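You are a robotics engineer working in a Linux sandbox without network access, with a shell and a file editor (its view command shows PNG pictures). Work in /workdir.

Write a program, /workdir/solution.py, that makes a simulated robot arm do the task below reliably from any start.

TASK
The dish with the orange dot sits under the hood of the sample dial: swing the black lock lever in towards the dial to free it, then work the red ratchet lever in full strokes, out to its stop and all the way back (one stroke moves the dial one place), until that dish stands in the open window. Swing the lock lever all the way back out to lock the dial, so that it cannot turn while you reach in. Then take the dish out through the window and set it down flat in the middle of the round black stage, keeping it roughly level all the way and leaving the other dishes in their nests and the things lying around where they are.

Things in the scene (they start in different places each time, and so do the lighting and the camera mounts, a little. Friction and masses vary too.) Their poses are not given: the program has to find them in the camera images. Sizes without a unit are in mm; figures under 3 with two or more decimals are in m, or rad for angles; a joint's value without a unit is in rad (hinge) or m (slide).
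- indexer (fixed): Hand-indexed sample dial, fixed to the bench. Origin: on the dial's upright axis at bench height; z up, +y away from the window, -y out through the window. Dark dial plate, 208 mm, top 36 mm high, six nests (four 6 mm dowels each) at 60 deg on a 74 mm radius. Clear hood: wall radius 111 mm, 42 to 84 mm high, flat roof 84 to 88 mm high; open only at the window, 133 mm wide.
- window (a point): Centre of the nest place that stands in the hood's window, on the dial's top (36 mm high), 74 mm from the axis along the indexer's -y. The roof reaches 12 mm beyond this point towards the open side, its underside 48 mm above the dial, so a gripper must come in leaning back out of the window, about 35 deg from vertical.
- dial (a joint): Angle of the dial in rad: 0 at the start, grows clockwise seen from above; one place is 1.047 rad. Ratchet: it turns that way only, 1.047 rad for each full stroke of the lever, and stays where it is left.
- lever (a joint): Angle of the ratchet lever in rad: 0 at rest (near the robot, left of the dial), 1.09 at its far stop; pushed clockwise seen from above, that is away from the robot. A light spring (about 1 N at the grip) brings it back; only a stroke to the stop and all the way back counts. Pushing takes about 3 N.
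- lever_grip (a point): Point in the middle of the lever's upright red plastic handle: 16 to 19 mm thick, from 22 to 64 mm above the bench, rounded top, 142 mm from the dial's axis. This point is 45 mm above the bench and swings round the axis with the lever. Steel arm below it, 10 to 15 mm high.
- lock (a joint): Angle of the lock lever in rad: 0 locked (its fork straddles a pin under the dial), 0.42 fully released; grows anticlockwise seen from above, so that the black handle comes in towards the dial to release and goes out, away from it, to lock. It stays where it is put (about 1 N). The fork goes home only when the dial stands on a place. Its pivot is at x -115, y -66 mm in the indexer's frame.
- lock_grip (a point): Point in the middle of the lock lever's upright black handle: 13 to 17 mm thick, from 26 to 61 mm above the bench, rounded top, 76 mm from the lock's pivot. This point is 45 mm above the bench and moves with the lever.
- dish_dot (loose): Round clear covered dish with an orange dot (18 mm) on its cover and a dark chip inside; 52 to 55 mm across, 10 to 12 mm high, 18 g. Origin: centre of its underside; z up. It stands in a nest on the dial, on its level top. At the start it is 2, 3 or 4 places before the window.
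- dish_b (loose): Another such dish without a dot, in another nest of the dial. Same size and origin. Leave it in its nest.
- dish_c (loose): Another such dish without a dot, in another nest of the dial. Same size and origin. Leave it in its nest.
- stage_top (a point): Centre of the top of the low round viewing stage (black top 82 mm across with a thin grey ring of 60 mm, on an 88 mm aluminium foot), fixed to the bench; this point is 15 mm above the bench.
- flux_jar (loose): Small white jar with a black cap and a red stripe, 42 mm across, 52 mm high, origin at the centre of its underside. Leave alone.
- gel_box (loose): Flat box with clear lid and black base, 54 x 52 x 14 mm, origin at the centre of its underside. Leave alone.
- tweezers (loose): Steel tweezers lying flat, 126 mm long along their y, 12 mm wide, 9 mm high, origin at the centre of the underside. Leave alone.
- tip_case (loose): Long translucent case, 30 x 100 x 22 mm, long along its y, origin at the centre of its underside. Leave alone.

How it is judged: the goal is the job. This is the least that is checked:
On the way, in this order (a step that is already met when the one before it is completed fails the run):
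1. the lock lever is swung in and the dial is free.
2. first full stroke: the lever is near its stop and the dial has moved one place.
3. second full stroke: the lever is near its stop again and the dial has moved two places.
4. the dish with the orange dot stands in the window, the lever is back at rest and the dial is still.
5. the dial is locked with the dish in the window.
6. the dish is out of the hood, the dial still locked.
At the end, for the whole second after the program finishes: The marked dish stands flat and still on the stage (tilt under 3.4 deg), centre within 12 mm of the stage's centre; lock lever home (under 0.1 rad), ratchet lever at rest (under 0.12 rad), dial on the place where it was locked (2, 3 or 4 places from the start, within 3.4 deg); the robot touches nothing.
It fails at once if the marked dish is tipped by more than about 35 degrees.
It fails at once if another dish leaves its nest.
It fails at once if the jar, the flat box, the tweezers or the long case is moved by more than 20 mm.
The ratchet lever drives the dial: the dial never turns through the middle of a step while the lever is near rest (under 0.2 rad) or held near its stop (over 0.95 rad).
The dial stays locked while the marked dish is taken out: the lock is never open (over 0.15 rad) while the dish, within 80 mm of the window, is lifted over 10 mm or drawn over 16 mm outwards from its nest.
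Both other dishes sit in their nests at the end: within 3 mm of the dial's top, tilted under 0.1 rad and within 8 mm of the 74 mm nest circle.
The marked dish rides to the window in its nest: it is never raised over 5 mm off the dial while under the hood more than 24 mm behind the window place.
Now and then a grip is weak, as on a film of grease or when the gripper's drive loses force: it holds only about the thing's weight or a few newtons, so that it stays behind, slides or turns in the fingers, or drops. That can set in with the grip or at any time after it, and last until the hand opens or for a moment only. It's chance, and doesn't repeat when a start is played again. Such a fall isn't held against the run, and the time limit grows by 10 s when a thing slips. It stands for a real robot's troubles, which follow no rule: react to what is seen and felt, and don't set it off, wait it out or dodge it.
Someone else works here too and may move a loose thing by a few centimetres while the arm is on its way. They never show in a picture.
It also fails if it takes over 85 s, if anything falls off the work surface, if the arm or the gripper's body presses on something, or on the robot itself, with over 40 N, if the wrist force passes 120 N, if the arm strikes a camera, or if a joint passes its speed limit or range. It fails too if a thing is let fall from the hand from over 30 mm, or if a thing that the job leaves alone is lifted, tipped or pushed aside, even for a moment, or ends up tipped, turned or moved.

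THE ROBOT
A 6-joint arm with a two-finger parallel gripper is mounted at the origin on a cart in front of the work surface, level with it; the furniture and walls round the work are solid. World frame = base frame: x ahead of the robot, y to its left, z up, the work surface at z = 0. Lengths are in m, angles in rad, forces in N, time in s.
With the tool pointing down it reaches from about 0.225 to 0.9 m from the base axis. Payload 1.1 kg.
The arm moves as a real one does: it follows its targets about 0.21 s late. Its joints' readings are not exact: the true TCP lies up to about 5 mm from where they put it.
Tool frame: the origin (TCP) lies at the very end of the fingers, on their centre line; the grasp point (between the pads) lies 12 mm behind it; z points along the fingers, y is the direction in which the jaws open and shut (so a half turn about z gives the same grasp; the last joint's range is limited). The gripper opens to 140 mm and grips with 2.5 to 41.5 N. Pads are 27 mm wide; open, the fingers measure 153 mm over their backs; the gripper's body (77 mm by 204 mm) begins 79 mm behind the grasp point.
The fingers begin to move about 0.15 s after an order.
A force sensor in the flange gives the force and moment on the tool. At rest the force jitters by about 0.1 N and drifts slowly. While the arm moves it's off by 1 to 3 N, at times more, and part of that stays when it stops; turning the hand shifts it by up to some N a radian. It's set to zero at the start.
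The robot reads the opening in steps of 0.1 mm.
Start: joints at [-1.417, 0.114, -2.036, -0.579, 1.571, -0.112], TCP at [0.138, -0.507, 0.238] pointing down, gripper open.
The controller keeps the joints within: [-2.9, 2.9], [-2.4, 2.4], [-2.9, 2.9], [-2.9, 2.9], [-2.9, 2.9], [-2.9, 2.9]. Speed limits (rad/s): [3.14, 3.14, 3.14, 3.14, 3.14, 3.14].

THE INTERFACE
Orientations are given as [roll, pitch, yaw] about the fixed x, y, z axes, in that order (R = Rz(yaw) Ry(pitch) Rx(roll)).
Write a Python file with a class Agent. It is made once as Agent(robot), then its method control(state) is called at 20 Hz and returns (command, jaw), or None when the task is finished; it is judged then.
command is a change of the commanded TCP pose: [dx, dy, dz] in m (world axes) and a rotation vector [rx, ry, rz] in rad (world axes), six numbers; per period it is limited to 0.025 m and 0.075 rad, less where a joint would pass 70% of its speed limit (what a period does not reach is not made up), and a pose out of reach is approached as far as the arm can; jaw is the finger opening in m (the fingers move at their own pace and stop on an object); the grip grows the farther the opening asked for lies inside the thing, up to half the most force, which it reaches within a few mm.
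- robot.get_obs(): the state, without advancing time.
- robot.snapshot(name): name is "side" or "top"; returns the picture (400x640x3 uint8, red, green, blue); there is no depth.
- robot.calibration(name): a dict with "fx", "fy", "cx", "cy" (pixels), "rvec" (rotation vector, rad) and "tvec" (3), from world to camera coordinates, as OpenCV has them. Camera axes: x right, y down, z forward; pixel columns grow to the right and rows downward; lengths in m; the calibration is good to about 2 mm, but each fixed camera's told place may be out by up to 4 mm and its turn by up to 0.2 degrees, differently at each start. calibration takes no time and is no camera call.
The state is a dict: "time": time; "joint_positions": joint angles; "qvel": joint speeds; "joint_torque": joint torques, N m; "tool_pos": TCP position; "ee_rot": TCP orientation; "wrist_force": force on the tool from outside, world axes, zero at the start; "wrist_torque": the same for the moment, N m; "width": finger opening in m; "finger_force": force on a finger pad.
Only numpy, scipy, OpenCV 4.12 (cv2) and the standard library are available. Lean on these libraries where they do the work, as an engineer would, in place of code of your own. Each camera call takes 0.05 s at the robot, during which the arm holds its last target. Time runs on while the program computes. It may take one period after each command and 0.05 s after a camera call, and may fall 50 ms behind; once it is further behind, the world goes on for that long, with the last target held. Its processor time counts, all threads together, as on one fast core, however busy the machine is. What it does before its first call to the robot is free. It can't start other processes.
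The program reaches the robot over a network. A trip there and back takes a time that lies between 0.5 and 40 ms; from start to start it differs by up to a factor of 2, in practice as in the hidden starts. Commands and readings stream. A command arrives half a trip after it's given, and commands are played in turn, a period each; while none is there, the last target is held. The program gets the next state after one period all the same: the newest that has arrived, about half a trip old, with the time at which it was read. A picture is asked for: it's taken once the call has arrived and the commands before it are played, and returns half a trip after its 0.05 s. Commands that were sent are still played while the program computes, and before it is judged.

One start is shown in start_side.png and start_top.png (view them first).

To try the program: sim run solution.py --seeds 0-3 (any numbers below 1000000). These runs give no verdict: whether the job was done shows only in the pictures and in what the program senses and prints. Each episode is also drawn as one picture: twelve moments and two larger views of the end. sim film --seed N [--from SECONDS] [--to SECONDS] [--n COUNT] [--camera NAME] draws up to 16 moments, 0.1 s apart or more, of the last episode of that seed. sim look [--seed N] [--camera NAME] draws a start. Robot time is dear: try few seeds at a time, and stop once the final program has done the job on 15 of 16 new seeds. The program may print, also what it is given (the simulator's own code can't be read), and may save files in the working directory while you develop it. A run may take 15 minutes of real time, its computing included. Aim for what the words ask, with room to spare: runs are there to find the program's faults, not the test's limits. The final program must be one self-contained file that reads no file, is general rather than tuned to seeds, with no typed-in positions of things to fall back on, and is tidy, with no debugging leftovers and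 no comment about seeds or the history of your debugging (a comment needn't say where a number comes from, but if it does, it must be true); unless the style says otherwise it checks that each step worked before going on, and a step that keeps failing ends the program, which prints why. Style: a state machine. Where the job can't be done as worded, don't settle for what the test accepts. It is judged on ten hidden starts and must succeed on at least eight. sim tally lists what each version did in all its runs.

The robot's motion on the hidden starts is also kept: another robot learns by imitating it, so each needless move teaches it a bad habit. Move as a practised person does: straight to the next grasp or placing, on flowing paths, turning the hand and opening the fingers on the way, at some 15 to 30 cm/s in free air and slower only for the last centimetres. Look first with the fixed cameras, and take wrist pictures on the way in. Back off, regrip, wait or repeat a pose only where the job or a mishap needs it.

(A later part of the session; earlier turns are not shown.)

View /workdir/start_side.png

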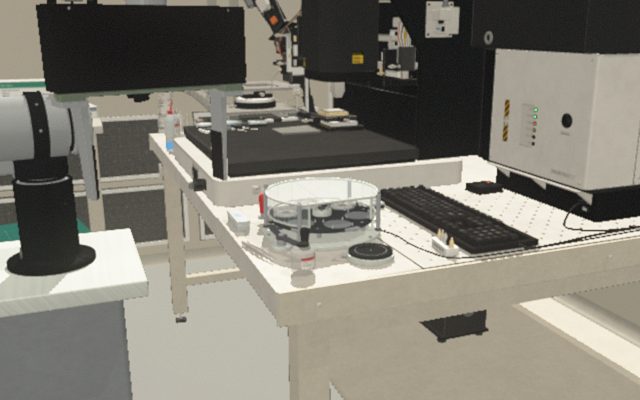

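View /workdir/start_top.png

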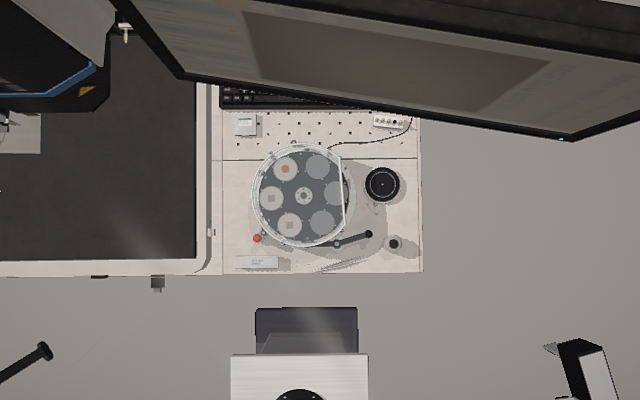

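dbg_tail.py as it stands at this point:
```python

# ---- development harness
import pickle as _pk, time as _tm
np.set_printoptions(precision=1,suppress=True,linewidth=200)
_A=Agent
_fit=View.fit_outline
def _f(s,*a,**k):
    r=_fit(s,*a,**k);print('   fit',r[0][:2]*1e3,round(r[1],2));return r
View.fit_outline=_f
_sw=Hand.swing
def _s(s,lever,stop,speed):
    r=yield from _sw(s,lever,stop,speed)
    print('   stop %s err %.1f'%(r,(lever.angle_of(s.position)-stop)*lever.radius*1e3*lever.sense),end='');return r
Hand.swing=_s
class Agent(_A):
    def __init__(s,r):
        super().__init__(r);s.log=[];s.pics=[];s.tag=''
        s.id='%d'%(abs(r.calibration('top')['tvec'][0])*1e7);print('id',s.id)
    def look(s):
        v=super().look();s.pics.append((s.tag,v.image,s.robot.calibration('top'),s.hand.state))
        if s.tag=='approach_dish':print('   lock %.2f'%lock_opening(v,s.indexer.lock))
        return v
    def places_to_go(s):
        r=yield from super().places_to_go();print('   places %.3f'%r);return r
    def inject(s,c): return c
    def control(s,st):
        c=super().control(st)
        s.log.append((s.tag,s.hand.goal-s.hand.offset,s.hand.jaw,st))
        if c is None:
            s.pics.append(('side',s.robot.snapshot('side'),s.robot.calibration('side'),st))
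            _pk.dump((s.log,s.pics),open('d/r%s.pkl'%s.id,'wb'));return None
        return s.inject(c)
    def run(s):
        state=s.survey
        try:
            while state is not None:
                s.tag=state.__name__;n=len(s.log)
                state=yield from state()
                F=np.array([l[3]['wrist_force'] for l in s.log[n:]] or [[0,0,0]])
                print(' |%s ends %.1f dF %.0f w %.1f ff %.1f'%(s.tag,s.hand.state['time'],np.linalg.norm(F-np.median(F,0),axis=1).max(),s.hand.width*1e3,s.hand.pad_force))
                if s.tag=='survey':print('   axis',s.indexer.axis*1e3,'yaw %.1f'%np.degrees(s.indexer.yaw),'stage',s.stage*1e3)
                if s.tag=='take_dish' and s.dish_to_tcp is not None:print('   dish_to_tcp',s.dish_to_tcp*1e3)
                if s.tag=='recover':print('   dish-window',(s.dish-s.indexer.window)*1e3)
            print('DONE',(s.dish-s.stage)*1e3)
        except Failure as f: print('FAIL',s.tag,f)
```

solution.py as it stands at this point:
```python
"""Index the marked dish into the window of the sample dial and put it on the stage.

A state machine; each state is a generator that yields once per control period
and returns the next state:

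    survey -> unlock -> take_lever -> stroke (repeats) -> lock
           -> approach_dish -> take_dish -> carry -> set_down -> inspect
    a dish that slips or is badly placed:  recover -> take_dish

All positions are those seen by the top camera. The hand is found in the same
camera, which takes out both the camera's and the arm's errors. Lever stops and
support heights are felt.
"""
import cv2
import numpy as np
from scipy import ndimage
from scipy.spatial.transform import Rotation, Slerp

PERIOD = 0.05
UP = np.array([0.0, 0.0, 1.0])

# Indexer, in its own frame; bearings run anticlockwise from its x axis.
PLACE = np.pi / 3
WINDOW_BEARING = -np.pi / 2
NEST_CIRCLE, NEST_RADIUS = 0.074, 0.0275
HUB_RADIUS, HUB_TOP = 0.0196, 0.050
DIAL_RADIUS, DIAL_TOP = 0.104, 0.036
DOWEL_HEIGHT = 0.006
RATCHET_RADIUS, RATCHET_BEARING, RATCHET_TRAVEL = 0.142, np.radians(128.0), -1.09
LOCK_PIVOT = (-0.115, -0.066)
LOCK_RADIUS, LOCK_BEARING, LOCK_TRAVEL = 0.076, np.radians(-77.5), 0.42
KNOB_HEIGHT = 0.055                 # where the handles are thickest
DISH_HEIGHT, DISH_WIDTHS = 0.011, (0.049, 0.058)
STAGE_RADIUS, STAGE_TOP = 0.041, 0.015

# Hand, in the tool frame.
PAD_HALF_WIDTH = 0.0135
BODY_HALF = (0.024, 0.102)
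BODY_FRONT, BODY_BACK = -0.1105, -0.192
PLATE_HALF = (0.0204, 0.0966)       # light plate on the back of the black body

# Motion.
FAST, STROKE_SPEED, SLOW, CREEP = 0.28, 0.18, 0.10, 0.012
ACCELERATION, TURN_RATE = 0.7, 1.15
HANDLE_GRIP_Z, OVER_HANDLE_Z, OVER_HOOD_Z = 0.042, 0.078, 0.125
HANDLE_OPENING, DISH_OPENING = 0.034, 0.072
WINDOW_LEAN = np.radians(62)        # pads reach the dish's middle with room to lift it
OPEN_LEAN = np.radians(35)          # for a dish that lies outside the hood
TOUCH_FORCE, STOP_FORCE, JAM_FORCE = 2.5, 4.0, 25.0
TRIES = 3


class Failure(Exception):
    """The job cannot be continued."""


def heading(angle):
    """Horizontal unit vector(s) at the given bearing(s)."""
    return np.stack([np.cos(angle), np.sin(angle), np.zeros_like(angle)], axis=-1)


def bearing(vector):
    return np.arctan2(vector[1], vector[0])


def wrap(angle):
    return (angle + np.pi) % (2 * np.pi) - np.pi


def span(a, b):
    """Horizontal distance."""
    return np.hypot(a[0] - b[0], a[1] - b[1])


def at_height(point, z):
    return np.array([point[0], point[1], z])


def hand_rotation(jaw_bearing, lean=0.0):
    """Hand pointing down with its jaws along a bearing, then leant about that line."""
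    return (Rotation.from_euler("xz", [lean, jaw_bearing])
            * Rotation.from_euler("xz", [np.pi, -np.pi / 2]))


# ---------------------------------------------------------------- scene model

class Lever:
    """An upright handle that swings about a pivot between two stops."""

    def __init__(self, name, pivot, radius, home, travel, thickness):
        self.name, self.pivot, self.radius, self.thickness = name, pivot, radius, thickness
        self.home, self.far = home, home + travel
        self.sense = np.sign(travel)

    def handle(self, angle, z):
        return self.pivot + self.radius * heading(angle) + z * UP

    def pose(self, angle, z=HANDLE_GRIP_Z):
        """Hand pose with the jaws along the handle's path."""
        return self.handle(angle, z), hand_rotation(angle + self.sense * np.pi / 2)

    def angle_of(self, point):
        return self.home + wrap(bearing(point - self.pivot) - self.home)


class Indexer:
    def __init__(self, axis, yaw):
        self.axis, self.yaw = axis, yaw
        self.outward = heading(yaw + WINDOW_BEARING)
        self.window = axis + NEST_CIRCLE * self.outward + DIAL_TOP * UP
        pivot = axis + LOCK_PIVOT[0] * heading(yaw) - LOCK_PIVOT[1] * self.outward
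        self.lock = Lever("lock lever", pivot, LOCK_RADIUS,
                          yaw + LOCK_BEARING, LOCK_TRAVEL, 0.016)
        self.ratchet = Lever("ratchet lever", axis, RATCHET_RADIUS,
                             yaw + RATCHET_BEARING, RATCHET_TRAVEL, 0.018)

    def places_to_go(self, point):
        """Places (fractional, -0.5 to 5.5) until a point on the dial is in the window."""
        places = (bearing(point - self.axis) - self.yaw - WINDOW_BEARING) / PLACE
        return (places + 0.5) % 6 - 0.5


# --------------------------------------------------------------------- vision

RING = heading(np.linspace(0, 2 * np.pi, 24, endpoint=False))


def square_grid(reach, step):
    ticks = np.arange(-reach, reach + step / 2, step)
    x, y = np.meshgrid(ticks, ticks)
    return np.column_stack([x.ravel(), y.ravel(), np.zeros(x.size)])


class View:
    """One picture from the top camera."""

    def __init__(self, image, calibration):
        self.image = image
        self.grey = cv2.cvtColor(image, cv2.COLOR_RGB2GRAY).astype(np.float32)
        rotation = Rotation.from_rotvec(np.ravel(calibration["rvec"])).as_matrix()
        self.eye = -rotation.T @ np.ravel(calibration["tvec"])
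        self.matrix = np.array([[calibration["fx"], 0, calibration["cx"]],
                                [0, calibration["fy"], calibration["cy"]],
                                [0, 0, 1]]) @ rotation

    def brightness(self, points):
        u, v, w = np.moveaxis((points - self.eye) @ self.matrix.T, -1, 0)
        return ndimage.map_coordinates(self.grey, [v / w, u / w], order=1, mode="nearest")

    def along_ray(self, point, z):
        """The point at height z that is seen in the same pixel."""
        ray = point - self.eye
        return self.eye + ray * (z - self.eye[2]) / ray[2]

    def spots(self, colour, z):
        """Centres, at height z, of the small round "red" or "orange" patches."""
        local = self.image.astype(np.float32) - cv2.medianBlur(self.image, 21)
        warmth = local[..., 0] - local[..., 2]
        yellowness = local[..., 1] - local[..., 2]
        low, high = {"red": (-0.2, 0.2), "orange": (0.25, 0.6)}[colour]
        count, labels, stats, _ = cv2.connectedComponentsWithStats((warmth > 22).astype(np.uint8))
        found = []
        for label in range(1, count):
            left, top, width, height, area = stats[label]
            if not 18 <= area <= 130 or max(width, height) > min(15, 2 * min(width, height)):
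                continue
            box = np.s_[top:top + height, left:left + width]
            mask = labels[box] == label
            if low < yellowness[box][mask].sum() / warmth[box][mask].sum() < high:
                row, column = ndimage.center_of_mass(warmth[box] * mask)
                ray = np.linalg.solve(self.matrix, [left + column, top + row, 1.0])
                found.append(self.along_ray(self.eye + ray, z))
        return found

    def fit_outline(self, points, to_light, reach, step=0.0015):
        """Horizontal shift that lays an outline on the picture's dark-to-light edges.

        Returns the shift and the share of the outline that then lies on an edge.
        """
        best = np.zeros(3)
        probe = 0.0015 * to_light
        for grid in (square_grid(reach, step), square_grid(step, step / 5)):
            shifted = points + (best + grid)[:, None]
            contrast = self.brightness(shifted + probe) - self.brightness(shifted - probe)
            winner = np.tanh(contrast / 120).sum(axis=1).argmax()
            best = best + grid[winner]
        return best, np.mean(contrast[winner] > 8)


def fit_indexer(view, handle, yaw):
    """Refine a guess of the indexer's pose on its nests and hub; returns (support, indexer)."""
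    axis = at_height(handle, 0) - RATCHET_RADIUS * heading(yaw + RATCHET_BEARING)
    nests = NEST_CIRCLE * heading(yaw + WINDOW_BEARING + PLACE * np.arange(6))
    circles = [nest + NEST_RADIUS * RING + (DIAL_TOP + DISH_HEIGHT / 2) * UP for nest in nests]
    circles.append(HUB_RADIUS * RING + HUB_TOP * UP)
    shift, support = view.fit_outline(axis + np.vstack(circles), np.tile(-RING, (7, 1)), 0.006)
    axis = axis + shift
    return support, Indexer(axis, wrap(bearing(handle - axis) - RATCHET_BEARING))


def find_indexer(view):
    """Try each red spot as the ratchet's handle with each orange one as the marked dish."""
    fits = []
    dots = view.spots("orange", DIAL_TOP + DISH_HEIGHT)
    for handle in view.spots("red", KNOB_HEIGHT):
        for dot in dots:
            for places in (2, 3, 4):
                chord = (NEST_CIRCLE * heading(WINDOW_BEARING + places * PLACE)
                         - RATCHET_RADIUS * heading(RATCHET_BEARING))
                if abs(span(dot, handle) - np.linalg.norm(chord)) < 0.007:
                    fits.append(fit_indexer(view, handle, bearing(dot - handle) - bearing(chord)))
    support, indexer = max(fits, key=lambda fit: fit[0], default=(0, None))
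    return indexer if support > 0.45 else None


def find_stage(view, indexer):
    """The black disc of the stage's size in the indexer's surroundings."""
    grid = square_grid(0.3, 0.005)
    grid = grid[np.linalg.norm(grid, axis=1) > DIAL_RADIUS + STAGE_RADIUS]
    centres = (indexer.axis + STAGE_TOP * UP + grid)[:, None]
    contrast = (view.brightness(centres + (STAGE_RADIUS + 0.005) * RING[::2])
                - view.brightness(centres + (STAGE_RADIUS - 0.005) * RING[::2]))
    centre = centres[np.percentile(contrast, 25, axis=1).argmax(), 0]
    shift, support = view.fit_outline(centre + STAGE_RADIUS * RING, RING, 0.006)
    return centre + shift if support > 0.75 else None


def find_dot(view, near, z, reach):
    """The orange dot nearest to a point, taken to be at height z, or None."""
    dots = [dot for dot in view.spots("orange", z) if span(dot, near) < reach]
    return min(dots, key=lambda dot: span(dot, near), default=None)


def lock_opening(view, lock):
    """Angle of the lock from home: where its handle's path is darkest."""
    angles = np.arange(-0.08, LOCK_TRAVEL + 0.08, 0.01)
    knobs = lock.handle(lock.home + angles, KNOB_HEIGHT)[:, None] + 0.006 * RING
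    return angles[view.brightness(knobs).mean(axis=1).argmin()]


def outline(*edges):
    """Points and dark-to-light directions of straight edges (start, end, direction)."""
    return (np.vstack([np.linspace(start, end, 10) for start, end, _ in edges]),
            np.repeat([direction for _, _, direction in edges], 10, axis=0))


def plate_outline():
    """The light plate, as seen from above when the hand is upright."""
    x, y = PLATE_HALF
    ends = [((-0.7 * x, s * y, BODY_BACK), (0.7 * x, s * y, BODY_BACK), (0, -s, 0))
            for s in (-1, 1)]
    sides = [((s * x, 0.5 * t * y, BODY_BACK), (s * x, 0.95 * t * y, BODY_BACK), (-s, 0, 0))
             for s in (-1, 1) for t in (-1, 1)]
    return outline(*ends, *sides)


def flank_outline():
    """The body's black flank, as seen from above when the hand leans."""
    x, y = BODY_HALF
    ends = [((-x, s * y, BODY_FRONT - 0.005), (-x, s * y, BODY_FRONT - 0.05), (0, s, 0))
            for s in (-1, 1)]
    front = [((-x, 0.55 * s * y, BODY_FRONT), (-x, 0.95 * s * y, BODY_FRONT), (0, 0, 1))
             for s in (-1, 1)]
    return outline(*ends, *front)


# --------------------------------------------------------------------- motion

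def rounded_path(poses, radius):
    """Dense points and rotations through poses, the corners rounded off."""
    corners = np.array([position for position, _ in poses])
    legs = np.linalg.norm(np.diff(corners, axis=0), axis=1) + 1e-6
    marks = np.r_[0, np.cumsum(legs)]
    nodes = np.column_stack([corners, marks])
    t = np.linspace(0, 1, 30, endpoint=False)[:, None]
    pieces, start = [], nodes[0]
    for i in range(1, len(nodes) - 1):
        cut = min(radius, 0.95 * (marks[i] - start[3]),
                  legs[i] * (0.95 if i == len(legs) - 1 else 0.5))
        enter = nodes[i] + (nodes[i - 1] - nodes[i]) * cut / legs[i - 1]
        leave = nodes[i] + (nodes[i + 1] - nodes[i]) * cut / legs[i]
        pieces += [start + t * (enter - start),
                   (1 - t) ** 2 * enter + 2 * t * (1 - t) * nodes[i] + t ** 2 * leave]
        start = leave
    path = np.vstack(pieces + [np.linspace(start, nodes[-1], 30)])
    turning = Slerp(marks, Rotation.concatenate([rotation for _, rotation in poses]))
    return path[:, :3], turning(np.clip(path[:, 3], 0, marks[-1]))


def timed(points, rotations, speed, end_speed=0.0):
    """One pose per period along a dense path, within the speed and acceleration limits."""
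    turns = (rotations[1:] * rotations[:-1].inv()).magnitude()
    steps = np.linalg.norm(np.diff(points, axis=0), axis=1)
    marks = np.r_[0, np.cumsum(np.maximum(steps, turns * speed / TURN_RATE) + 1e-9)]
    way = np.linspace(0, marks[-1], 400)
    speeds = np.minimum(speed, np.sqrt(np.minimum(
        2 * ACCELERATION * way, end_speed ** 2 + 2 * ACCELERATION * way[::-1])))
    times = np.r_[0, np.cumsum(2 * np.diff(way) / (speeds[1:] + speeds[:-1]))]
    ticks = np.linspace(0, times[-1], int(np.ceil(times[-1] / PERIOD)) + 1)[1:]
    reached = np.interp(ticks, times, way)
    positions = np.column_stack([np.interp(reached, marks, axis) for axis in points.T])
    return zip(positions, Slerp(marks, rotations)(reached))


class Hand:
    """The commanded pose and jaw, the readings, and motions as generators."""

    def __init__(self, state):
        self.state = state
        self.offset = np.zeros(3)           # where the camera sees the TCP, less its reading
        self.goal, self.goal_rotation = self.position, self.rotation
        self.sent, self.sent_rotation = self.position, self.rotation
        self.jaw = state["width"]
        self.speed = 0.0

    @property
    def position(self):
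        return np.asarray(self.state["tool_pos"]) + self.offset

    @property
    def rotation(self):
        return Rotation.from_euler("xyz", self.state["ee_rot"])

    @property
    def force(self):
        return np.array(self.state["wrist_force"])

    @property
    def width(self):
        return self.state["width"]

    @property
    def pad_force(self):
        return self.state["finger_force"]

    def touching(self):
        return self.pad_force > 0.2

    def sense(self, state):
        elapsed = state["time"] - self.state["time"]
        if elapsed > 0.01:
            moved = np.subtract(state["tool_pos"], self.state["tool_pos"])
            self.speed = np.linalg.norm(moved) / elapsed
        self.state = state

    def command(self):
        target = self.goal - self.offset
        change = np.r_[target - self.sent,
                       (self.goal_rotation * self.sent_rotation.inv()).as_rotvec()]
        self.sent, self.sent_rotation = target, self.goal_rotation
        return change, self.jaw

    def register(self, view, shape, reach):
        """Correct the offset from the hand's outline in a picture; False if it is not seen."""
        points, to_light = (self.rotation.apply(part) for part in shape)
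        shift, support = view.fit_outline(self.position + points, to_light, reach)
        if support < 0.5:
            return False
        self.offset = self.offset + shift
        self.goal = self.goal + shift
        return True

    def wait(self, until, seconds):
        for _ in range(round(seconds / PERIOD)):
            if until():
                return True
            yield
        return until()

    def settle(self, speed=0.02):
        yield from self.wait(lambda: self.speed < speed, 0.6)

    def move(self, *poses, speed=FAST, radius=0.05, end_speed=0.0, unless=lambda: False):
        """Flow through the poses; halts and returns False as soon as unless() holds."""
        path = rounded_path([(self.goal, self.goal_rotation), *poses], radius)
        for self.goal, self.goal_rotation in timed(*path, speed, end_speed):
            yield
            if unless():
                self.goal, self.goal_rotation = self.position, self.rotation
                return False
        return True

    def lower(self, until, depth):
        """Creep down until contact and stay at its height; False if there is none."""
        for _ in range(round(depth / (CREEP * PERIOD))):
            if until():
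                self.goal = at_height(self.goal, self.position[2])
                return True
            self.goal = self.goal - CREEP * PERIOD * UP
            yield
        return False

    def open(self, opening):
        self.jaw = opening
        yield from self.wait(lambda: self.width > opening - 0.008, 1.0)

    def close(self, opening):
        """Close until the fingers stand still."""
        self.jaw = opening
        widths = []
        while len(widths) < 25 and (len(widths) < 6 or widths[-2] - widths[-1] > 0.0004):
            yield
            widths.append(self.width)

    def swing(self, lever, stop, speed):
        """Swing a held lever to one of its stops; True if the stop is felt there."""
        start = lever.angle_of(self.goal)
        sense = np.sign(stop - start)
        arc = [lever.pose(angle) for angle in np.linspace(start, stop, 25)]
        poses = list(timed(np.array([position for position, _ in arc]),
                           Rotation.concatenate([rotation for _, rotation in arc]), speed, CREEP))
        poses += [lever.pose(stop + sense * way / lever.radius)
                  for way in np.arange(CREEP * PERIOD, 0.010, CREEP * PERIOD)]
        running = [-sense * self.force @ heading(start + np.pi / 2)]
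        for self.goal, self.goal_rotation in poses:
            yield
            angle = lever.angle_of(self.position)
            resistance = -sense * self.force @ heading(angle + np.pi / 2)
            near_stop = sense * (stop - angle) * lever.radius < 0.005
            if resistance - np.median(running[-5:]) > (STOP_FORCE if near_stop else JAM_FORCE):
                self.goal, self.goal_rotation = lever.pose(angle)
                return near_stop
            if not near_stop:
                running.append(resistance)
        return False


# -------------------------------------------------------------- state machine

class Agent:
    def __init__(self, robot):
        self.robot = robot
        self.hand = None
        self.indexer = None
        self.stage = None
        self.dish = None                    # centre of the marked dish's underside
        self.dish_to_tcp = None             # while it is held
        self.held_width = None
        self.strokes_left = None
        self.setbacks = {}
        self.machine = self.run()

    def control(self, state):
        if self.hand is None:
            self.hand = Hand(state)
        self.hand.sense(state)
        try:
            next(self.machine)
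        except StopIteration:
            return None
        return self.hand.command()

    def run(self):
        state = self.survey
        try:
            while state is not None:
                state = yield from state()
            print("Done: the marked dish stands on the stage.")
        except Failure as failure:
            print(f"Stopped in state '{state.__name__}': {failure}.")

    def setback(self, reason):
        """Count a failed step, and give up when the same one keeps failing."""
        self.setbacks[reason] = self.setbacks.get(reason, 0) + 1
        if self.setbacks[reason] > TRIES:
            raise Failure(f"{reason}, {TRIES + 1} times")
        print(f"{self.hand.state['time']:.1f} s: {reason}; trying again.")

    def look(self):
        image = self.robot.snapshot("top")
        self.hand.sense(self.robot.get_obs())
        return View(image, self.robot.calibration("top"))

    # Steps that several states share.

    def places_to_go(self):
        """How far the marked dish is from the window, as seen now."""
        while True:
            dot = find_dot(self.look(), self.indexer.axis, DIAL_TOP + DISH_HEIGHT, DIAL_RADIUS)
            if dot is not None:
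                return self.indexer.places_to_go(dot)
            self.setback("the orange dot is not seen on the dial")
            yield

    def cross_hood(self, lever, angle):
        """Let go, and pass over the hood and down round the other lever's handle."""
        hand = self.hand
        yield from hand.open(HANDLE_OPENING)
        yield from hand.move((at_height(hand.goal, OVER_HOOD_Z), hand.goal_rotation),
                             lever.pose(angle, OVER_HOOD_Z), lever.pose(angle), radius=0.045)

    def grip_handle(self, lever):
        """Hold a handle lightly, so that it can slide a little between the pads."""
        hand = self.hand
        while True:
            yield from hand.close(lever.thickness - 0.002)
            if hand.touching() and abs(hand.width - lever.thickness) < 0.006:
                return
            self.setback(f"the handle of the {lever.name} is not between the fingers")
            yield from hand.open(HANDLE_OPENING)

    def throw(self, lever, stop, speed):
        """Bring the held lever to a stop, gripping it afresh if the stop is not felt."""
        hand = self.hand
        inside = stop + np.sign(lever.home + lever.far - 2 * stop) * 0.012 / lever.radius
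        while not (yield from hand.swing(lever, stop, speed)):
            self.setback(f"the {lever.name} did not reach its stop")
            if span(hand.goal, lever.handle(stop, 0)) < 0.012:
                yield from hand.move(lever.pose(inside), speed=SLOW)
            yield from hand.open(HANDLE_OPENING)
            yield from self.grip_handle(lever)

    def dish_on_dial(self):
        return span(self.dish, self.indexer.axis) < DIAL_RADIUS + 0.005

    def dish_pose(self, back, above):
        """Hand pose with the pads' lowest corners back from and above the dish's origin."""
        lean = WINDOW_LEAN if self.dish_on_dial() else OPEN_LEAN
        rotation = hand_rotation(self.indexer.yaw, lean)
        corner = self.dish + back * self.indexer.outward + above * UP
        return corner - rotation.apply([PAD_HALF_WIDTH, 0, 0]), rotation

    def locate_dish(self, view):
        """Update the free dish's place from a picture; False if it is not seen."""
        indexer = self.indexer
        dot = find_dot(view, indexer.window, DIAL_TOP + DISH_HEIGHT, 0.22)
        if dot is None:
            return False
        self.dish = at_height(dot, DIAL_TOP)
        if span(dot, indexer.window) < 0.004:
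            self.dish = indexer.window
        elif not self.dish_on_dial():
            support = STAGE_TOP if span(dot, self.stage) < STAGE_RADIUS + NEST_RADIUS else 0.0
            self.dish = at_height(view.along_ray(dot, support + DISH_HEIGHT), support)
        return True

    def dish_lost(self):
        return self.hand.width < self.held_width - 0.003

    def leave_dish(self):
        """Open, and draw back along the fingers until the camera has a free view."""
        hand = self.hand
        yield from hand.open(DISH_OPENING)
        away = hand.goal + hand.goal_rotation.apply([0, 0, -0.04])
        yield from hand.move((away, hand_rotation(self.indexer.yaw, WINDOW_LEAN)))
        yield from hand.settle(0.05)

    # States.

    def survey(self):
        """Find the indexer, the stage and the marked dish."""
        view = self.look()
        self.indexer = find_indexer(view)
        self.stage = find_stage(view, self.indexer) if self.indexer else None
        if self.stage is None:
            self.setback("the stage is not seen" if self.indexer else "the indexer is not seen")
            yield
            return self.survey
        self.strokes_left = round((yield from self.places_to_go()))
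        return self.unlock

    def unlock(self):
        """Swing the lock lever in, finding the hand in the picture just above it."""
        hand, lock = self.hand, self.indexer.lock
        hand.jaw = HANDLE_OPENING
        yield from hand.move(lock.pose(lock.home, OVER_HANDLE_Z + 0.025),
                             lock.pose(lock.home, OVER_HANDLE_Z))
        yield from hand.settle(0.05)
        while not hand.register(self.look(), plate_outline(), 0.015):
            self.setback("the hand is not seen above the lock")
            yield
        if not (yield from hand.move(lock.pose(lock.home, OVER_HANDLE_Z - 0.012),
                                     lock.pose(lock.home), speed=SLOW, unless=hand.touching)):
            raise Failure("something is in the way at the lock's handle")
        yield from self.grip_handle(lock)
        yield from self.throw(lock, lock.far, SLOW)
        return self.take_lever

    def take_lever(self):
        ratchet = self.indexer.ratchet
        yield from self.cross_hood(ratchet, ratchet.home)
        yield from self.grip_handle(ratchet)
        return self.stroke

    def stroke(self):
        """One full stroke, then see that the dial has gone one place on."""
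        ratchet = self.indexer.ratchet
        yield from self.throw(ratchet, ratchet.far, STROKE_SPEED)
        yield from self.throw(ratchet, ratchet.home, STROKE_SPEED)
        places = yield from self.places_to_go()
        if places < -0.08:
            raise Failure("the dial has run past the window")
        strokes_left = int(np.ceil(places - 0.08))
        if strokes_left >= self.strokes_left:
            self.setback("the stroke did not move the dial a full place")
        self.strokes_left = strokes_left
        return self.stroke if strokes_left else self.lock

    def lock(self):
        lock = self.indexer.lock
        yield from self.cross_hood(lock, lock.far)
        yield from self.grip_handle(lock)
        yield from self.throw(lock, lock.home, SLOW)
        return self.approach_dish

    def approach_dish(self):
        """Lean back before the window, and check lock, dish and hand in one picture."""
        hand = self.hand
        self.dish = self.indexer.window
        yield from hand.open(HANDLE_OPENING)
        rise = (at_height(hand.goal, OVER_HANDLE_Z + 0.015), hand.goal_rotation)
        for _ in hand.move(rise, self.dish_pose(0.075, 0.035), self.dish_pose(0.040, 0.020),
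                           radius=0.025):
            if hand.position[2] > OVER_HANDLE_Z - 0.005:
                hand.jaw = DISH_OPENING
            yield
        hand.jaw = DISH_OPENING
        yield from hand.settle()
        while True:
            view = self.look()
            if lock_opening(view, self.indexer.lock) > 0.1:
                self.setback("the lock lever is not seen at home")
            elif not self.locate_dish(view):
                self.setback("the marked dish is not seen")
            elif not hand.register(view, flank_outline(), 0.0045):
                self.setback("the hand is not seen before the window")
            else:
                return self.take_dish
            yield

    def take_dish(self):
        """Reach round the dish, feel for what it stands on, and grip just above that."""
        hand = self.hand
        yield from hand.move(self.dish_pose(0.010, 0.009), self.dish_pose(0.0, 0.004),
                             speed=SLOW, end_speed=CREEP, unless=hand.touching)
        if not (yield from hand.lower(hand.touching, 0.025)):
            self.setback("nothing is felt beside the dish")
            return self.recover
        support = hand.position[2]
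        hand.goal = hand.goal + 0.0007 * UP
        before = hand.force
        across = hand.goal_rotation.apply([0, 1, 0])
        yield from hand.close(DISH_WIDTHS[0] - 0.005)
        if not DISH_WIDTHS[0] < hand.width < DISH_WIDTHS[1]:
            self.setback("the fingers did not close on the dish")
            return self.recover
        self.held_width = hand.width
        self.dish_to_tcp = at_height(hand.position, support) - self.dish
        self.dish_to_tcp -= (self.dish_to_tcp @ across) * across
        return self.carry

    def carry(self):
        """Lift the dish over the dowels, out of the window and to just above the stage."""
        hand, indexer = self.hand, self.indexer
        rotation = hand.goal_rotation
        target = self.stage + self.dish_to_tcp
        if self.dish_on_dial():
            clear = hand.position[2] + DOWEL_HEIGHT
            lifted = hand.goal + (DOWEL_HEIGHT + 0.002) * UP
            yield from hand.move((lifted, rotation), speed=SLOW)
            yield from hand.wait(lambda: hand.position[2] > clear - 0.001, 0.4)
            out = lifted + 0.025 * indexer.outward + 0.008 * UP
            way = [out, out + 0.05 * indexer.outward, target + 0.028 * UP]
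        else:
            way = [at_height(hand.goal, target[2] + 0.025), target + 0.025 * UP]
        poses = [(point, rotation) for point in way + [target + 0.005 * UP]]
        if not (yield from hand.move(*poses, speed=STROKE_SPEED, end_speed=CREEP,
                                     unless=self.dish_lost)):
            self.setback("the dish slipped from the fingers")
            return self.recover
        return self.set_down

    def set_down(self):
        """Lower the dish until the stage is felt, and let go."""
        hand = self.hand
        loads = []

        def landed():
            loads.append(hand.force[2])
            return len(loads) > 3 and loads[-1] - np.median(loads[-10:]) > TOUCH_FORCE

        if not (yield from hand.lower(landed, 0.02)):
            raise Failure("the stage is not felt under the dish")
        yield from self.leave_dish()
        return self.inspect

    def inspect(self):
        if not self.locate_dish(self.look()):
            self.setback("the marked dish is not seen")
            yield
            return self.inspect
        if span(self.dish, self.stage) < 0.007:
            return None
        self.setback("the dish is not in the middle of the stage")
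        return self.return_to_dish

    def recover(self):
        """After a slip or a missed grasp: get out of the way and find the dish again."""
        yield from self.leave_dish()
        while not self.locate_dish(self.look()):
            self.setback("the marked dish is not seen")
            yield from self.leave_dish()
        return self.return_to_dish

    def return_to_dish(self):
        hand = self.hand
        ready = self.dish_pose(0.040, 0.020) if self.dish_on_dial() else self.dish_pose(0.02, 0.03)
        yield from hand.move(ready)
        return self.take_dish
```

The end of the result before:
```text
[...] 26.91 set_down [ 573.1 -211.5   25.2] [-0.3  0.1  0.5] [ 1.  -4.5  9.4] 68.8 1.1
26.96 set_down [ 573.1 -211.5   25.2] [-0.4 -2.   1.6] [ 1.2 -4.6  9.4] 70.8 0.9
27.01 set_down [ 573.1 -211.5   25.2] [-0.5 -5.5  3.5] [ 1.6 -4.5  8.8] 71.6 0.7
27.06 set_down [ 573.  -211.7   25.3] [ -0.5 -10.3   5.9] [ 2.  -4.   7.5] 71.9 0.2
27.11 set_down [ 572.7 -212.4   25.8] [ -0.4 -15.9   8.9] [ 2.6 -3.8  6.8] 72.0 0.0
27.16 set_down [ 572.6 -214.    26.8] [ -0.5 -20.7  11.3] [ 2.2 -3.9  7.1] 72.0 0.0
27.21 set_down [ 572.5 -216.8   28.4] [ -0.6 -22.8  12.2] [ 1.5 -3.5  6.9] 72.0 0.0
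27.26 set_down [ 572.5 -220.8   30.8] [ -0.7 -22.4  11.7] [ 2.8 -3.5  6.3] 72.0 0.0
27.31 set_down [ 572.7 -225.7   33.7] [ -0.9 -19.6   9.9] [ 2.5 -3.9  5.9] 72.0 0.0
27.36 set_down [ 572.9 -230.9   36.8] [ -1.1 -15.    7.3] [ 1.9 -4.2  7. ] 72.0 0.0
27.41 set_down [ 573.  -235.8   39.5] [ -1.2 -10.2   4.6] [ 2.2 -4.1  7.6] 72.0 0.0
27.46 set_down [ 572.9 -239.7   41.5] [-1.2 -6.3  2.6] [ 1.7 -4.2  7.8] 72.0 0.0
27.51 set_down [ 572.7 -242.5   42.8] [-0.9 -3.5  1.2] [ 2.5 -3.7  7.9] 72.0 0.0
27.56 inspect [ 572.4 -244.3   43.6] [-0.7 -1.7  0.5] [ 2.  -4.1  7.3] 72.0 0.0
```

```bash
cd /workdir; cat > ed.py <<'E'
s=open('solution.py').read()
def rep(a,b):
    global s
    assert s.count(a)==1,(s.count(a),a);s=s.replace(a,b)
def between(a,b,new):
    global s
    i=s.index(a);j=s.index(b,i);s=s[:i]+new+s[j:]
def save(): open('solution.py','w').write(s)
E
python3 - <<'E'
from ed import *
rep("np.radians(-77.5)","np.radians(-78.5)")
rep("LOCK_TRAVEL, 0.016)","LOCK_TRAVEL, 0.017)");rep("RATCHET_TRAVEL, 0.018)","RATCHET_TRAVEL, 0.019)")
rep("DISH_HEIGHT, DISH_WIDTHS = 0.011, (0.049, 0.058)","DISH_HEIGHT = 0.011\nDISH_WIDTHS = (0.045, 0.058)        # openings read with the dish squeezed between the pads")
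rep('''        self.home, self.far = home, home + travel
        self.sense = np.sign(travel)
''','''        self.home, self.sense = home, np.sign(travel)
        self.stops = {HOME: home, FAR: home + travel}       # updated when they are felt
        self.angle = home
''')
rep("UP = np.array([0.0, 0.0, 1.0])\n","UP = np.array([0.0, 0.0, 1.0])\nHOME, FAR = -1, 1                   # a lever's two stops\n")
between("    def swing(","# ------------------------------------------------------------",'''    def swing(self, lever, end, speed):
        """Swing a held lever to its HOME or FAR end; True if the stop is felt there."""
        start, stop, sense = lever.angle_of(self.goal), lever.stops[end], end * lever.sense
        arc = [lever.pose(angle) for angle in np.linspace(start, stop, 25)]
        poses = list(timed(np.array([position for position, _ in arc]),
                           Rotation.concatenate([rotation for _, rotation in arc]), speed, CREEP))
        poses += [lever.pose(stop + sense * way / lever.radius)
                  for way in np.arange(CREEP * PERIOD, 0.012, CREEP * PERIOD)]
        running = [-sense * self.force @ heading(start + np.pi / 2)]
        felt = False
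        for self.goal, self.goal_rotation in poses:
            yield
            lever.angle = lever.angle_of(self.position)
            resistance = -sense * self.force @ heading(lever.angle + np.pi / 2)
            excess = resistance - np.median(running[-5:])
            near_stop = sense * (stop - lever.angle) * lever.radius < 0.005
            forced_open = self.width > lever.thickness + 0.005
            felt = near_stop and excess > STOP_FORCE and not forced_open
            if felt or forced_open or excess > JAM_FORCE:
                break
            if not near_stop:
                running.append(resistance)
        if felt:
            lever.angle = lever.stops[end] = lever.angle - sense * 0.0005 / lever.radius
        self.goal, self.goal_rotation = lever.pose(lever.angle)
        return felt


''')
between("    def cross_hood(","    def dish_on_dial",'''    def cross_hood_to(self, lever):
        """Let go, pass over the hood and take hold of a lever's handle."""
        hand = self.hand
        yield from hand.open(HANDLE_OPENING)
        yield from self.take_handle(lever, FAST,
                                    (at_height(hand.goal, OVER_HOOD_Z), hand.goal_rotation),
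                                    lever.pose(lever.angle, OVER_HOOD_Z))

    def take_handle(self, lever, speed, *way):
        """Come down round a handle by the given way and grip it."""
        hand = self.hand
        while not (yield from hand.move(*way, lever.pose(lever.angle), speed=speed,
                                        radius=0.045, unless=hand.touching)):
            self.setback(f"something is in the way of the {lever.name}")
            yield from hand.move((at_height(hand.goal, OVER_HOOD_Z), hand.goal_rotation))
            yield from hand.settle()
            hand.register(self.look(), plate_outline(), 0.015)
            way, speed = [lever.pose(lever.angle, OVER_HOOD_Z - 0.005)], SLOW
        yield from self.grip_handle(lever)

    def grip_handle(self, lever):
        """Hold a handle lightly, so that it can slide a little between the pads."""
        hand = self.hand
        squeeze = 0.0012
        while True:
            yield from hand.close(lever.thickness - squeeze)
            if (yield from hand.wait(hand.touching, 0.2)) and hand.width < lever.thickness + 0.004:
                return
            self.setback(f"the handle of the {lever.name} is not between the fingers")
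            yield from hand.open(HANDLE_OPENING)
            squeeze += 0.002

    def throw(self, lever, end, speed):
        """Bring the held lever to a stop, gripping it afresh if the stop is not felt."""
        hand = self.hand
        run_up = 0.012 / lever.radius
        while not (yield from hand.swing(lever, end, speed)):
            self.setback(f"the {lever.name} did not reach its stop")
            if abs(lever.angle - lever.stops[end]) < run_up:
                yield from hand.move(lever.pose(lever.stops[end] - end * lever.sense * run_up),
                                     speed=SLOW)
            yield from hand.settle()
            yield from hand.open(max(HANDLE_OPENING, hand.width + 0.012))
            yield from self.grip_handle(lever)

''')
between("        if not (yield from hand.move(lock.pose(lock.home, OVER_HANDLE_Z - 0.012)","    def stroke(",'''        yield from self.take_handle(lock, SLOW, lock.pose(lock.home, OVER_HANDLE_Z - 0.008))
        yield from self.throw(lock, FAR, SLOW)
        return self.take_lever

    def take_lever(self):
        yield from self.cross_hood_to(self.indexer.ratchet)
        return self.stroke

''')
rep("ratchet.far, STROKE","FAR, STROKE");rep("ratchet.home, STROKE","HOME, STROKE")
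between("        lock = self.indexer.lock\n        yield from self.cross_hood(","        return self.approach_dish",'''        yield from self.cross_hood_to(self.indexer.lock)
        yield from self.throw(self.indexer.lock, HOME, SLOW)
''')
rep('''            if lock_opening(view, self.indexer.lock) > 0.1:
                self.setback("the lock lever is not seen at home")
            elif not self.locate''','''            lock.angle = lock.home + lock_opening(view, lock)
            if lock.angle > lock.home + 0.08:
                self.setback("the lock lever is not seen at home")
                return self.lock
            if not self.locate''')
rep('''        hand = self.hand
        self.dish = self.indexer.window''','''        hand, lock = self.hand, self.indexer.lock
        self.dish = self.indexer.window''')
rep('''    def lower(self, until, depth):
        """Creep down until contact and stay at its height; False if there is none."""''','''    def lower(self, until, depth, clearance):
        """Creep down until contact and ease off by the clearance; False if there is none."""''')
rep("at_height(self.goal, self.position[2])","at_height(self.goal, self.position[2] + clearance)")
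rep("hand.lower(hand.touching, 0.025)","hand.lower(hand.touching, 0.025, 0.0012)")
rep('''        hand.goal = hand.goal + 0.0007 * UP
        before = hand.force
        across = hand.goal_rotation.apply([0, 1, 0])
''','''        yield from hand.wait(lambda: not hand.touching(), 0.1)
''')
rep("        self.dish_to_tcp -= (self.dish_to_tcp @ across) * across\n","        across = hand.goal_rotation.apply([0, 1, 0])        # the jaws centre the dish this way\n        self.dish_to_tcp -= (self.dish_to_tcp @ across) * across\n")
rep("hand.lower(landed, 0.02)","hand.lower(landed, 0.02, 0.0006)")
rep("self.dish_pose(0.0, 0.004)","self.dish_pose(0.0, 0.003)")
rep("target + 0.005 * UP","target + 0.003 * UP")
save()
E
sed -i 's/^def _s(s,lever,stop,speed):/def _s(s,lever,end,speed):\n    stop=lever.stops[end]/; s/_sw(s,lever,stop,speed)/_sw(s,lever,end,speed)/' dbg_tail.py
cat solution.py dbg_tail.py > dbg.py; sim run dbg.py --seeds 2-9 | tr -s ' ' | tr -d '\n' | sed 's/seed /\nseed /g'
```

```text

seed 2: ran (25.07 s, 0.06 s of it while the program computed) peaks (forces smoothed over 0.04 s; joint_speed as a share of its limit): {'wrist_N': 19.28, 'joint_speed': 0.42} printed: id 335729 fit [-0. -0.6] 0.96 fit [0.9 1.2] 1.0 places 2.004 |survey ends 0.2 dF 0 w 139.7 ff 0.0 axis [545. -0.9 0. ] yaw 3.3 stage [ 555.9 -174.7 15. ] fit [4.5 2.4] 0.93 stop True err -0.7 |unlock ends 4.5 dF 11 w 16.0 ff 10.2 |take_lever ends 6.9 dF 15 w 18.1 ff 9.2 stop True err 1.2 stop True err -3.0 places 1.009 |stroke ends 10.4 dF 15 w 18.0 ff 11.0 stop True err 0.2 stop True err -0.4 places 0.009 |stroke ends 13.6 dF 13 w 18.0 ff 11.0 stop True err -1.0 |lock ends 17.0 dF 10 w 16.0 ff 9.9 lock 0.01 fit [ 0.9 -1.8] 1.0 |approach_dish ends 19.2 dF 7 w 72.0 ff 0.0 |take_dish ends 20.9 dF 6 w 49.5 ff 20.8 dish_to_tcp [-0.3 5.6 10.4] |carry ends 22.2 dF 2 w 49.5 ff 20.7 |set_down ends 23.7 dF 13 w 72.0 ff 0.0 |inspect ends 23.7 dF 0 w 72.0 ff 0.0 DONE [ 0.4 -0.8 0. ]
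seed 3: ran (25.01 s) peaks (forces smoothed over 0.04 s; joint_speed as a share of its limit): {'wrist_N': 18.87, 'joint_speed': 0.41} printed: id 411180 fit [-0.3 -0. ] 0.89 fit [0.6 0.3] 1.0 places 1.999 |survey ends 0.1 dF 0 w 139.7 ff 0.0 axis [518.8 -36.5 0. ] yaw 0.8 stage [ 549.4 -221.2 15. ] fit [ 2.1 -1.8] 0.95 stop True err -0.2 |unlock ends 4.3 dF 9 w 16.0 ff 10.2 |take_lever ends 6.7 dF 15 w 18.1 ff 9.2 stop True err 2.7 stop True err -1.0 places 1.003 |stroke ends 10.2 dF 12 w 18.0 ff 10.9 stop True err 0.4 stop True err -0.7 places 0.004 |stroke ends 13.5 dF 11 w 18.0 ff 10.9 stop True err -0.8 |lock ends 16.9 dF 11 w 16.0 ff 9.9 lock 0.01 fit [ 0.9 -1.5] 1.0 |approach_dish ends 19.1 dF 7 w 72.0 ff 0.0 |take_dish ends 20.8 dF 7 w 49.5 ff 20.8 dish_to_tcp [-0.1 5.6 10.4] |carry ends 22.2 dF 2 w 49.5 ff 20.8 |set_down ends 23.6 dF 12 w 72.0 ff 0.0 |inspect ends 23.7 dF 0 w 72.0 ff 0.0 DONE [-0.1 -1. 0. ]
seed 4: ran (28.37 s, 0.05 s of it while the program computed) peaks (forces smoothed over 0.04 s; joint_speed as a share of its limit): {'wrist_N': 18.65, 'joint_speed': 0.4} printed: id 417613 fit [-0.9 -0. ] 0.95 fit [-1.8 -1.2] 1.0 places 2.996 |survey ends 0.1 dF 0 w 139.7 ff 0.0 axis [553. -18.5 0. ] yaw -4.1 stage [ 536.2 -189.7 15. ] fit [-2.7 3.3] 0.9 stop True err 0.1 |unlock ends 4.5 dF 10 w 16.0 ff 10.1 |take_lever ends 6.9 dF 15 w 18.1 ff 9.2 stop True err 0.8 stop True err -2.0 places 2.005 |stroke ends 10.3 dF 12 w 18.0 ff 10.9 stop True err 0.6 stop True err -0.5 places 1.009 |stroke ends 13.5 dF 13 w 18.0 ff 10.9 stop True err 0.4 stop True err -0.2 places 0.010 |stroke ends 16.6 dF 12 w 18.0 ff 10.8 stop True err -0.5 |lock ends 20.0 dF 10 w 16.0 ff 10.0 lock 0.02 fit [ 0. -1.8] 1.0 |approach_dish ends 22.2 dF 9 w 72.0 ff 0.0 |take_dish ends 23.9 dF 6 w 49.5 ff 20.8 dish_to_tcp [ 0.4 5.6 10.4] |carry ends 25.2 dF 2 w 49.5 ff 20.8 |set_down ends 26.7 dF 14 w 72.0 ff 0.0 26.7 s: the marked dish is not seen; trying again. |inspect ends 26.8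 dF 0 w 72.0 ff 0.0 26.8 s: the marked dish is not seen; trying again. |inspect ends 26.9 dF 0 w 72.0 ff 0.0 26.9 s: the marked dish is not seen; trying again. |inspect ends 27.0 dF 0 w 72.0 ff 0.0 FAIL inspect the marked dish is not seen, 4 times
seed 5: ran (28.68 s, 0.07 s of it while the program computed) peaks (forces smoothed over 0.04 s; joint_speed as a share of its limit): {'wrist_N': 18.82, 'joint_speed': 0.4} printed: id 419949 fit [-0.6 -0. ] 0.86 fit [-0.6 -3. ] 1.0 places 2.999 |survey ends 0.2 dF 0 w 139.7 ff 0.0 axis [550.3 -4.7 0. ] yaw -2.3 stage [ 564.7 -187.7 15. ] fit [0.9 2.4] 0.9 stop True err 0.3 |unlock ends 4.6 dF 10 w 16.0 ff 10.1 |take_lever ends 7.0 dF 13 w 18.1 ff 9.2 stop True err 1.2 stop True err -2.1 places 2.008 |stroke ends 10.4 dF 10 w 18.0 ff 11.0 stop True err 0.6 stop True err -0.3 places 1.008 |stroke ends 13.7 dF 12 w 18.0 ff 11.0 stop True err -0.1 stop True err -0.9 places 0.010 |stroke ends 16.9 dF 10 w 18.0 ff 11.1 stop True err -0.2 |lock ends 20.3 dF 10 w 16.0 ff 9.9 lock 0.02 fit [-0.3 -1.8] 1.0 |approach_dish ends 22.5 dF 8 w 72.0 ff 0.0 |take_dish ends 24.2 dF 7 w 49.5 ff 20.8 dish_to_tcp [ 0.2 5.6 10.3] |carry ends 25.5 dF 2 w 49.5 ff 20.8 |set_down ends 27.0 dF 13 w 72.0 ff 0.0 27.0 s: the marked dish is not seen; trying again. |inspect ends 27.1 dF 0 w 72.0 ff 0.0 27.1 s: the marked dish is not seen; trying again. |inspect ends 27.2 dF 0 w 72.0 ff 0.0 27.2 s: the marked dish is not seen; trying again. |inspect ends 27.3 dF 0 w 72.0 ff 0.0 FAIL inspect the marked dish is not seen, 4 times
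seed 6: ran (28.57 s) peaks (forces smoothed over 0.04 s; joint_speed as a share of its limit): {'wrist_N': 20.55, 'joint_speed': 0.41} printed: id 700536 fit [ 0.3 -0.3] 0.9 fit [ 2.1 -1.5] 1.0 places 2.999 |survey ends 0.1 dF 0 w 139.7 ff 0.0 axis [540.1 -29.4 0. ] yaw -1.1 stage [ 557.2 -205.9 15. ] fit [ 2.1 -0.3] 0.93 stop True err -1.2 |unlock ends 4.3 dF 11 w 16.0 ff 10.2 |take_lever ends 6.7 dF 15 w 18.1 ff 9.2 stop True err 2.2 stop True err -2.2 places 2.004 |stroke ends 10.2 dF 13 w 18.0 ff 10.9 stop True err 0.3 stop True err -0.7 places 1.004 |stroke ends 13.5 dF 12 w 18.0 ff 11.0 stop True err 0.3 stop True err -0.4 places 0.004 |stroke ends 16.7 dF 11 w 18.0 ff 11.0 stop True err -1.8 |lock ends 20.2 dF 11 w 16.0 ff 9.9 lock 0.01 fit [ 1.2 -1.5] 1.0 |approach_dish ends 22.4 dF 6 w 72.0 ff 0.0 |take_dish ends 24.1 dF 7 w 49.5 ff 20.8 dish_to_tcp [ 0.1 5.6 10.4] |carry ends 25.4 dF 2 w 49.5 ff 20.8 |set_down ends 26.9 dF 13 w 72.0 ff 0.0 26.9 s: the marked dish is not seen; trying again. |inspect ends 27.0 dF 0 w 72.0 ff 0.0 27.0 s: the marked dish is not seen; trying again. |inspect ends 27.1 dF 0 w 72.0 ff 0.0 27.1 s: the marked dish is not seen; trying again. |inspect ends 27.2 dF 0 w 72.0 ff 0.0 FAIL inspect the marked dish is not seen, 4 times
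seed 7: ran (28.67 s) peaks (forces smoothed over 0.04 s; joint_speed as a share of its limit): {'wrist_N': 20.49, 'joint_speed': 0.42} printed: id 643179 fit [-0.3 -0. ] 0.93 fit [ 0.6 -0. ] 1.0 places 2.996 |survey ends 0.1 dF 0 w 139.7 ff 0.0 axis [522.4 -2.2 0. ] yaw 3.9 stage [ 523. -192.2 15. ] fit [2.4 1.5] 0.95 stop True err -1.6 |unlock ends 4.4 dF 11 w 16.0 ff 10.2 |take_lever ends 6.8 dF 15 w 18.1 ff 9.2 stop True err 2.2 stop True err -2.3 places 2.000 |stroke ends 10.2 dF 14 w 18.0 ff 11.0 stop True err 0.3 stop True err -0.3 places 1.002 |stroke ends 13.5 dF 13 w 18.0 ff 11.0 stop True err 0.8 stop True err -0.2 places 0.002 |stroke ends 16.7 dF 13 w 18.0 ff 11.0 stop True err -2.3 |lock ends 20.2 dF 12 w 16.0 ff 9.9 lock 0.01 fit [ 1.8 -1.2] 1.0 |approach_dish ends 22.4 dF 7 w 72.0 ff 0.0 |take_dish ends 24.1 dF 7 w 49.5 ff 20.8 dish_to_tcp [-0.4 5.6 10.4] |carry ends 25.5 dF 2 w 49.5 ff 20.7 |set_down ends 27.0 dF 13 w 72.0 ff 0.0 27.0 s: the marked dish is not seen; trying again. |inspect ends 27.1 dF 0 w 72.0 ff 0.0 27.1 s: the marked dish is not seen; trying again. |inspect ends 27.2 dF 0 w 72.0 ff 0.0 27.2 s: the marked dish is not seen; trying again. |inspect ends 27.3 dF 0 w 72.0 ff 0.0 FAIL inspect the marked dish is not seen, 4 times
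seed 8: ran (31.93 s, 0.07 s of it while the program computed) peaks (forces smoothed over 0.04 s; joint_speed as a share of its limit): {'wrist_N': 18.61, 'joint_speed': 0.41} printed: id 436880 fit [-0.3 -0. ] 0.89 fit [-2.4 -1.5] 1.0 places 3.999 |survey ends 0.2 dF 0 w 139.7 ff 0.0 axis [528.7 3.8 0. ] yaw 2.6 stage [ 556.3 -177.7 15. ] fit [0.6 0.3] 0.93 stop True err -0.9 |unlock ends 4.4 dF 6 w 16.0 ff 10.2 |take_lever ends 6.8 dF 15 w 18.1 ff 9.2 stop True err 1.7 stop True err -2.2 places 3.003 |stroke ends 10.2 dF 12 w 18.0 ff 10.9 stop True err 0.6 stop True err -0.7 places 2.002 |stroke ends 13.5 dF 13 w 18.0 ff 11.0 stop True err 0.9 stop True err -0.1 places 1.003 |stroke ends 16.8 dF 13 w 18.0 ff 10.9 stop True err 0.5 stop True err -0.9 places 0.008 |stroke ends 20.1 dF 13 w 18.0 ff 11.0 stop True err -1.1 |lock ends 23.5 dF 11 w 16.0 ff 10.0 lock 0.01 fit [ 0.6 -0.9] 1.0 |approach_dish ends 25.7 dF 9 w 72.0 ff 0.0 |take_dish ends 27.4 dF 7 w 49.8 ff 20.8 dish_to_tcp [-0.3 5.6 10.4] |carry ends 28.8 dF 1 w 49.8 ff 20.7 |set_down ends 30.2 dF 13 w 72.0 ff 0.0 30.3 s: the marked dish is not seen; trying again. |inspect ends 30.3 dF 0 w 72.0 ff 0.0 30.4 s: the marked dish is not seen; trying again. |inspect ends 30.4 dF 0 w 72.0 ff 0.0 30.5 s: the marked dish is not seen; trying again. |inspect ends 30.5 dF 0 w 72.0 ff 0.0 FAIL inspect the marked dish is not seen, 4 times
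seed 9: ran (28.42 s) peaks (forces smoothed over 0.04 s; joint_speed as a share of its limit): {'wrist_N': 19.89, 'joint_speed': 0.41} printed: id 389963 fit [-0. -0.] 0.88 fit [ 0.3 -0.6] 1.0 places 2.997 |survey ends 0.1 dF 0 w 139.7 ff 0.0 axis [563.5 -36.9 0. ] yaw -1.3 stage [ 543.8 -212.5 15. ] fit [6.6 3.6] 0.93 stop True err -0.4 |unlock ends 4.4 dF 9 w 16.0 ff 10.1 |take_lever ends 6.8 dF 14 w 18.1 ff 9.2 stop True err 0.9 stop True err -1.7 places 2.002 |stroke ends 10.1 dF 15 w 18.0 ff 10.8 stop True err 0.6 stop True err -0.8 places 1.005 |stroke ends 13.3 dF 13 w 18.0 ff 10.9 stop True err 0.5 stop True err -0.4 places 0.008 |stroke ends 16.6 dF 13 w 18.0 ff 10.9 stop True err -1.1 |lock ends 20.0 dF 11 w 16.0 ff 10.0 lock -0.00 fit [ 0. -2.4] 1.0 |approach_dish ends 22.2 dF 9 w 72.0 ff 0.0 |take_dish ends 23.9 dF 6 w 49.5 ff 20.8 dish_to_tcp [ 0.1 5.6 10.4] |carry ends 25.3 dF 2 w 49.5 ff 20.7 |set_down ends 26.7 dF 13 w 72.0 ff 0.0 26.8 s: the marked dish is not seen; trying again. |inspect ends 26.8 dF 0 w 72.0 ff 0.0 26.9 s: the marked dish is not seen; trying again. |inspect ends 26.9 dF 0 w 72.0 ff 0.0 27.0 s: the marked dish is not seen; trying again. |inspect ends 27.0 dF 0 w 72.0 ff 0.0 FAIL inspect the marked dish is not seen, 4 times
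seed 2 drawn, picture: /workdir/pics/film_19_2.png
seed 3 drawn, picture: /workdir/pics/film_19_3.png
seed 4 drawn, picture: /workdir/pics/film_19_4.png
seed 5 drawn, picture: /workdir/pics/film_19_5.png
seed 6 drawn, picture: /workdir/pics/film_19_6.png
seed 7 drawn, picture: /workdir/pics/film_19_7.png
seed 8 drawn, picture: /workdir/pics/film_19_8.png
seed 9 drawn, picture: /workdir/pics/film_19_9.png8 run
```

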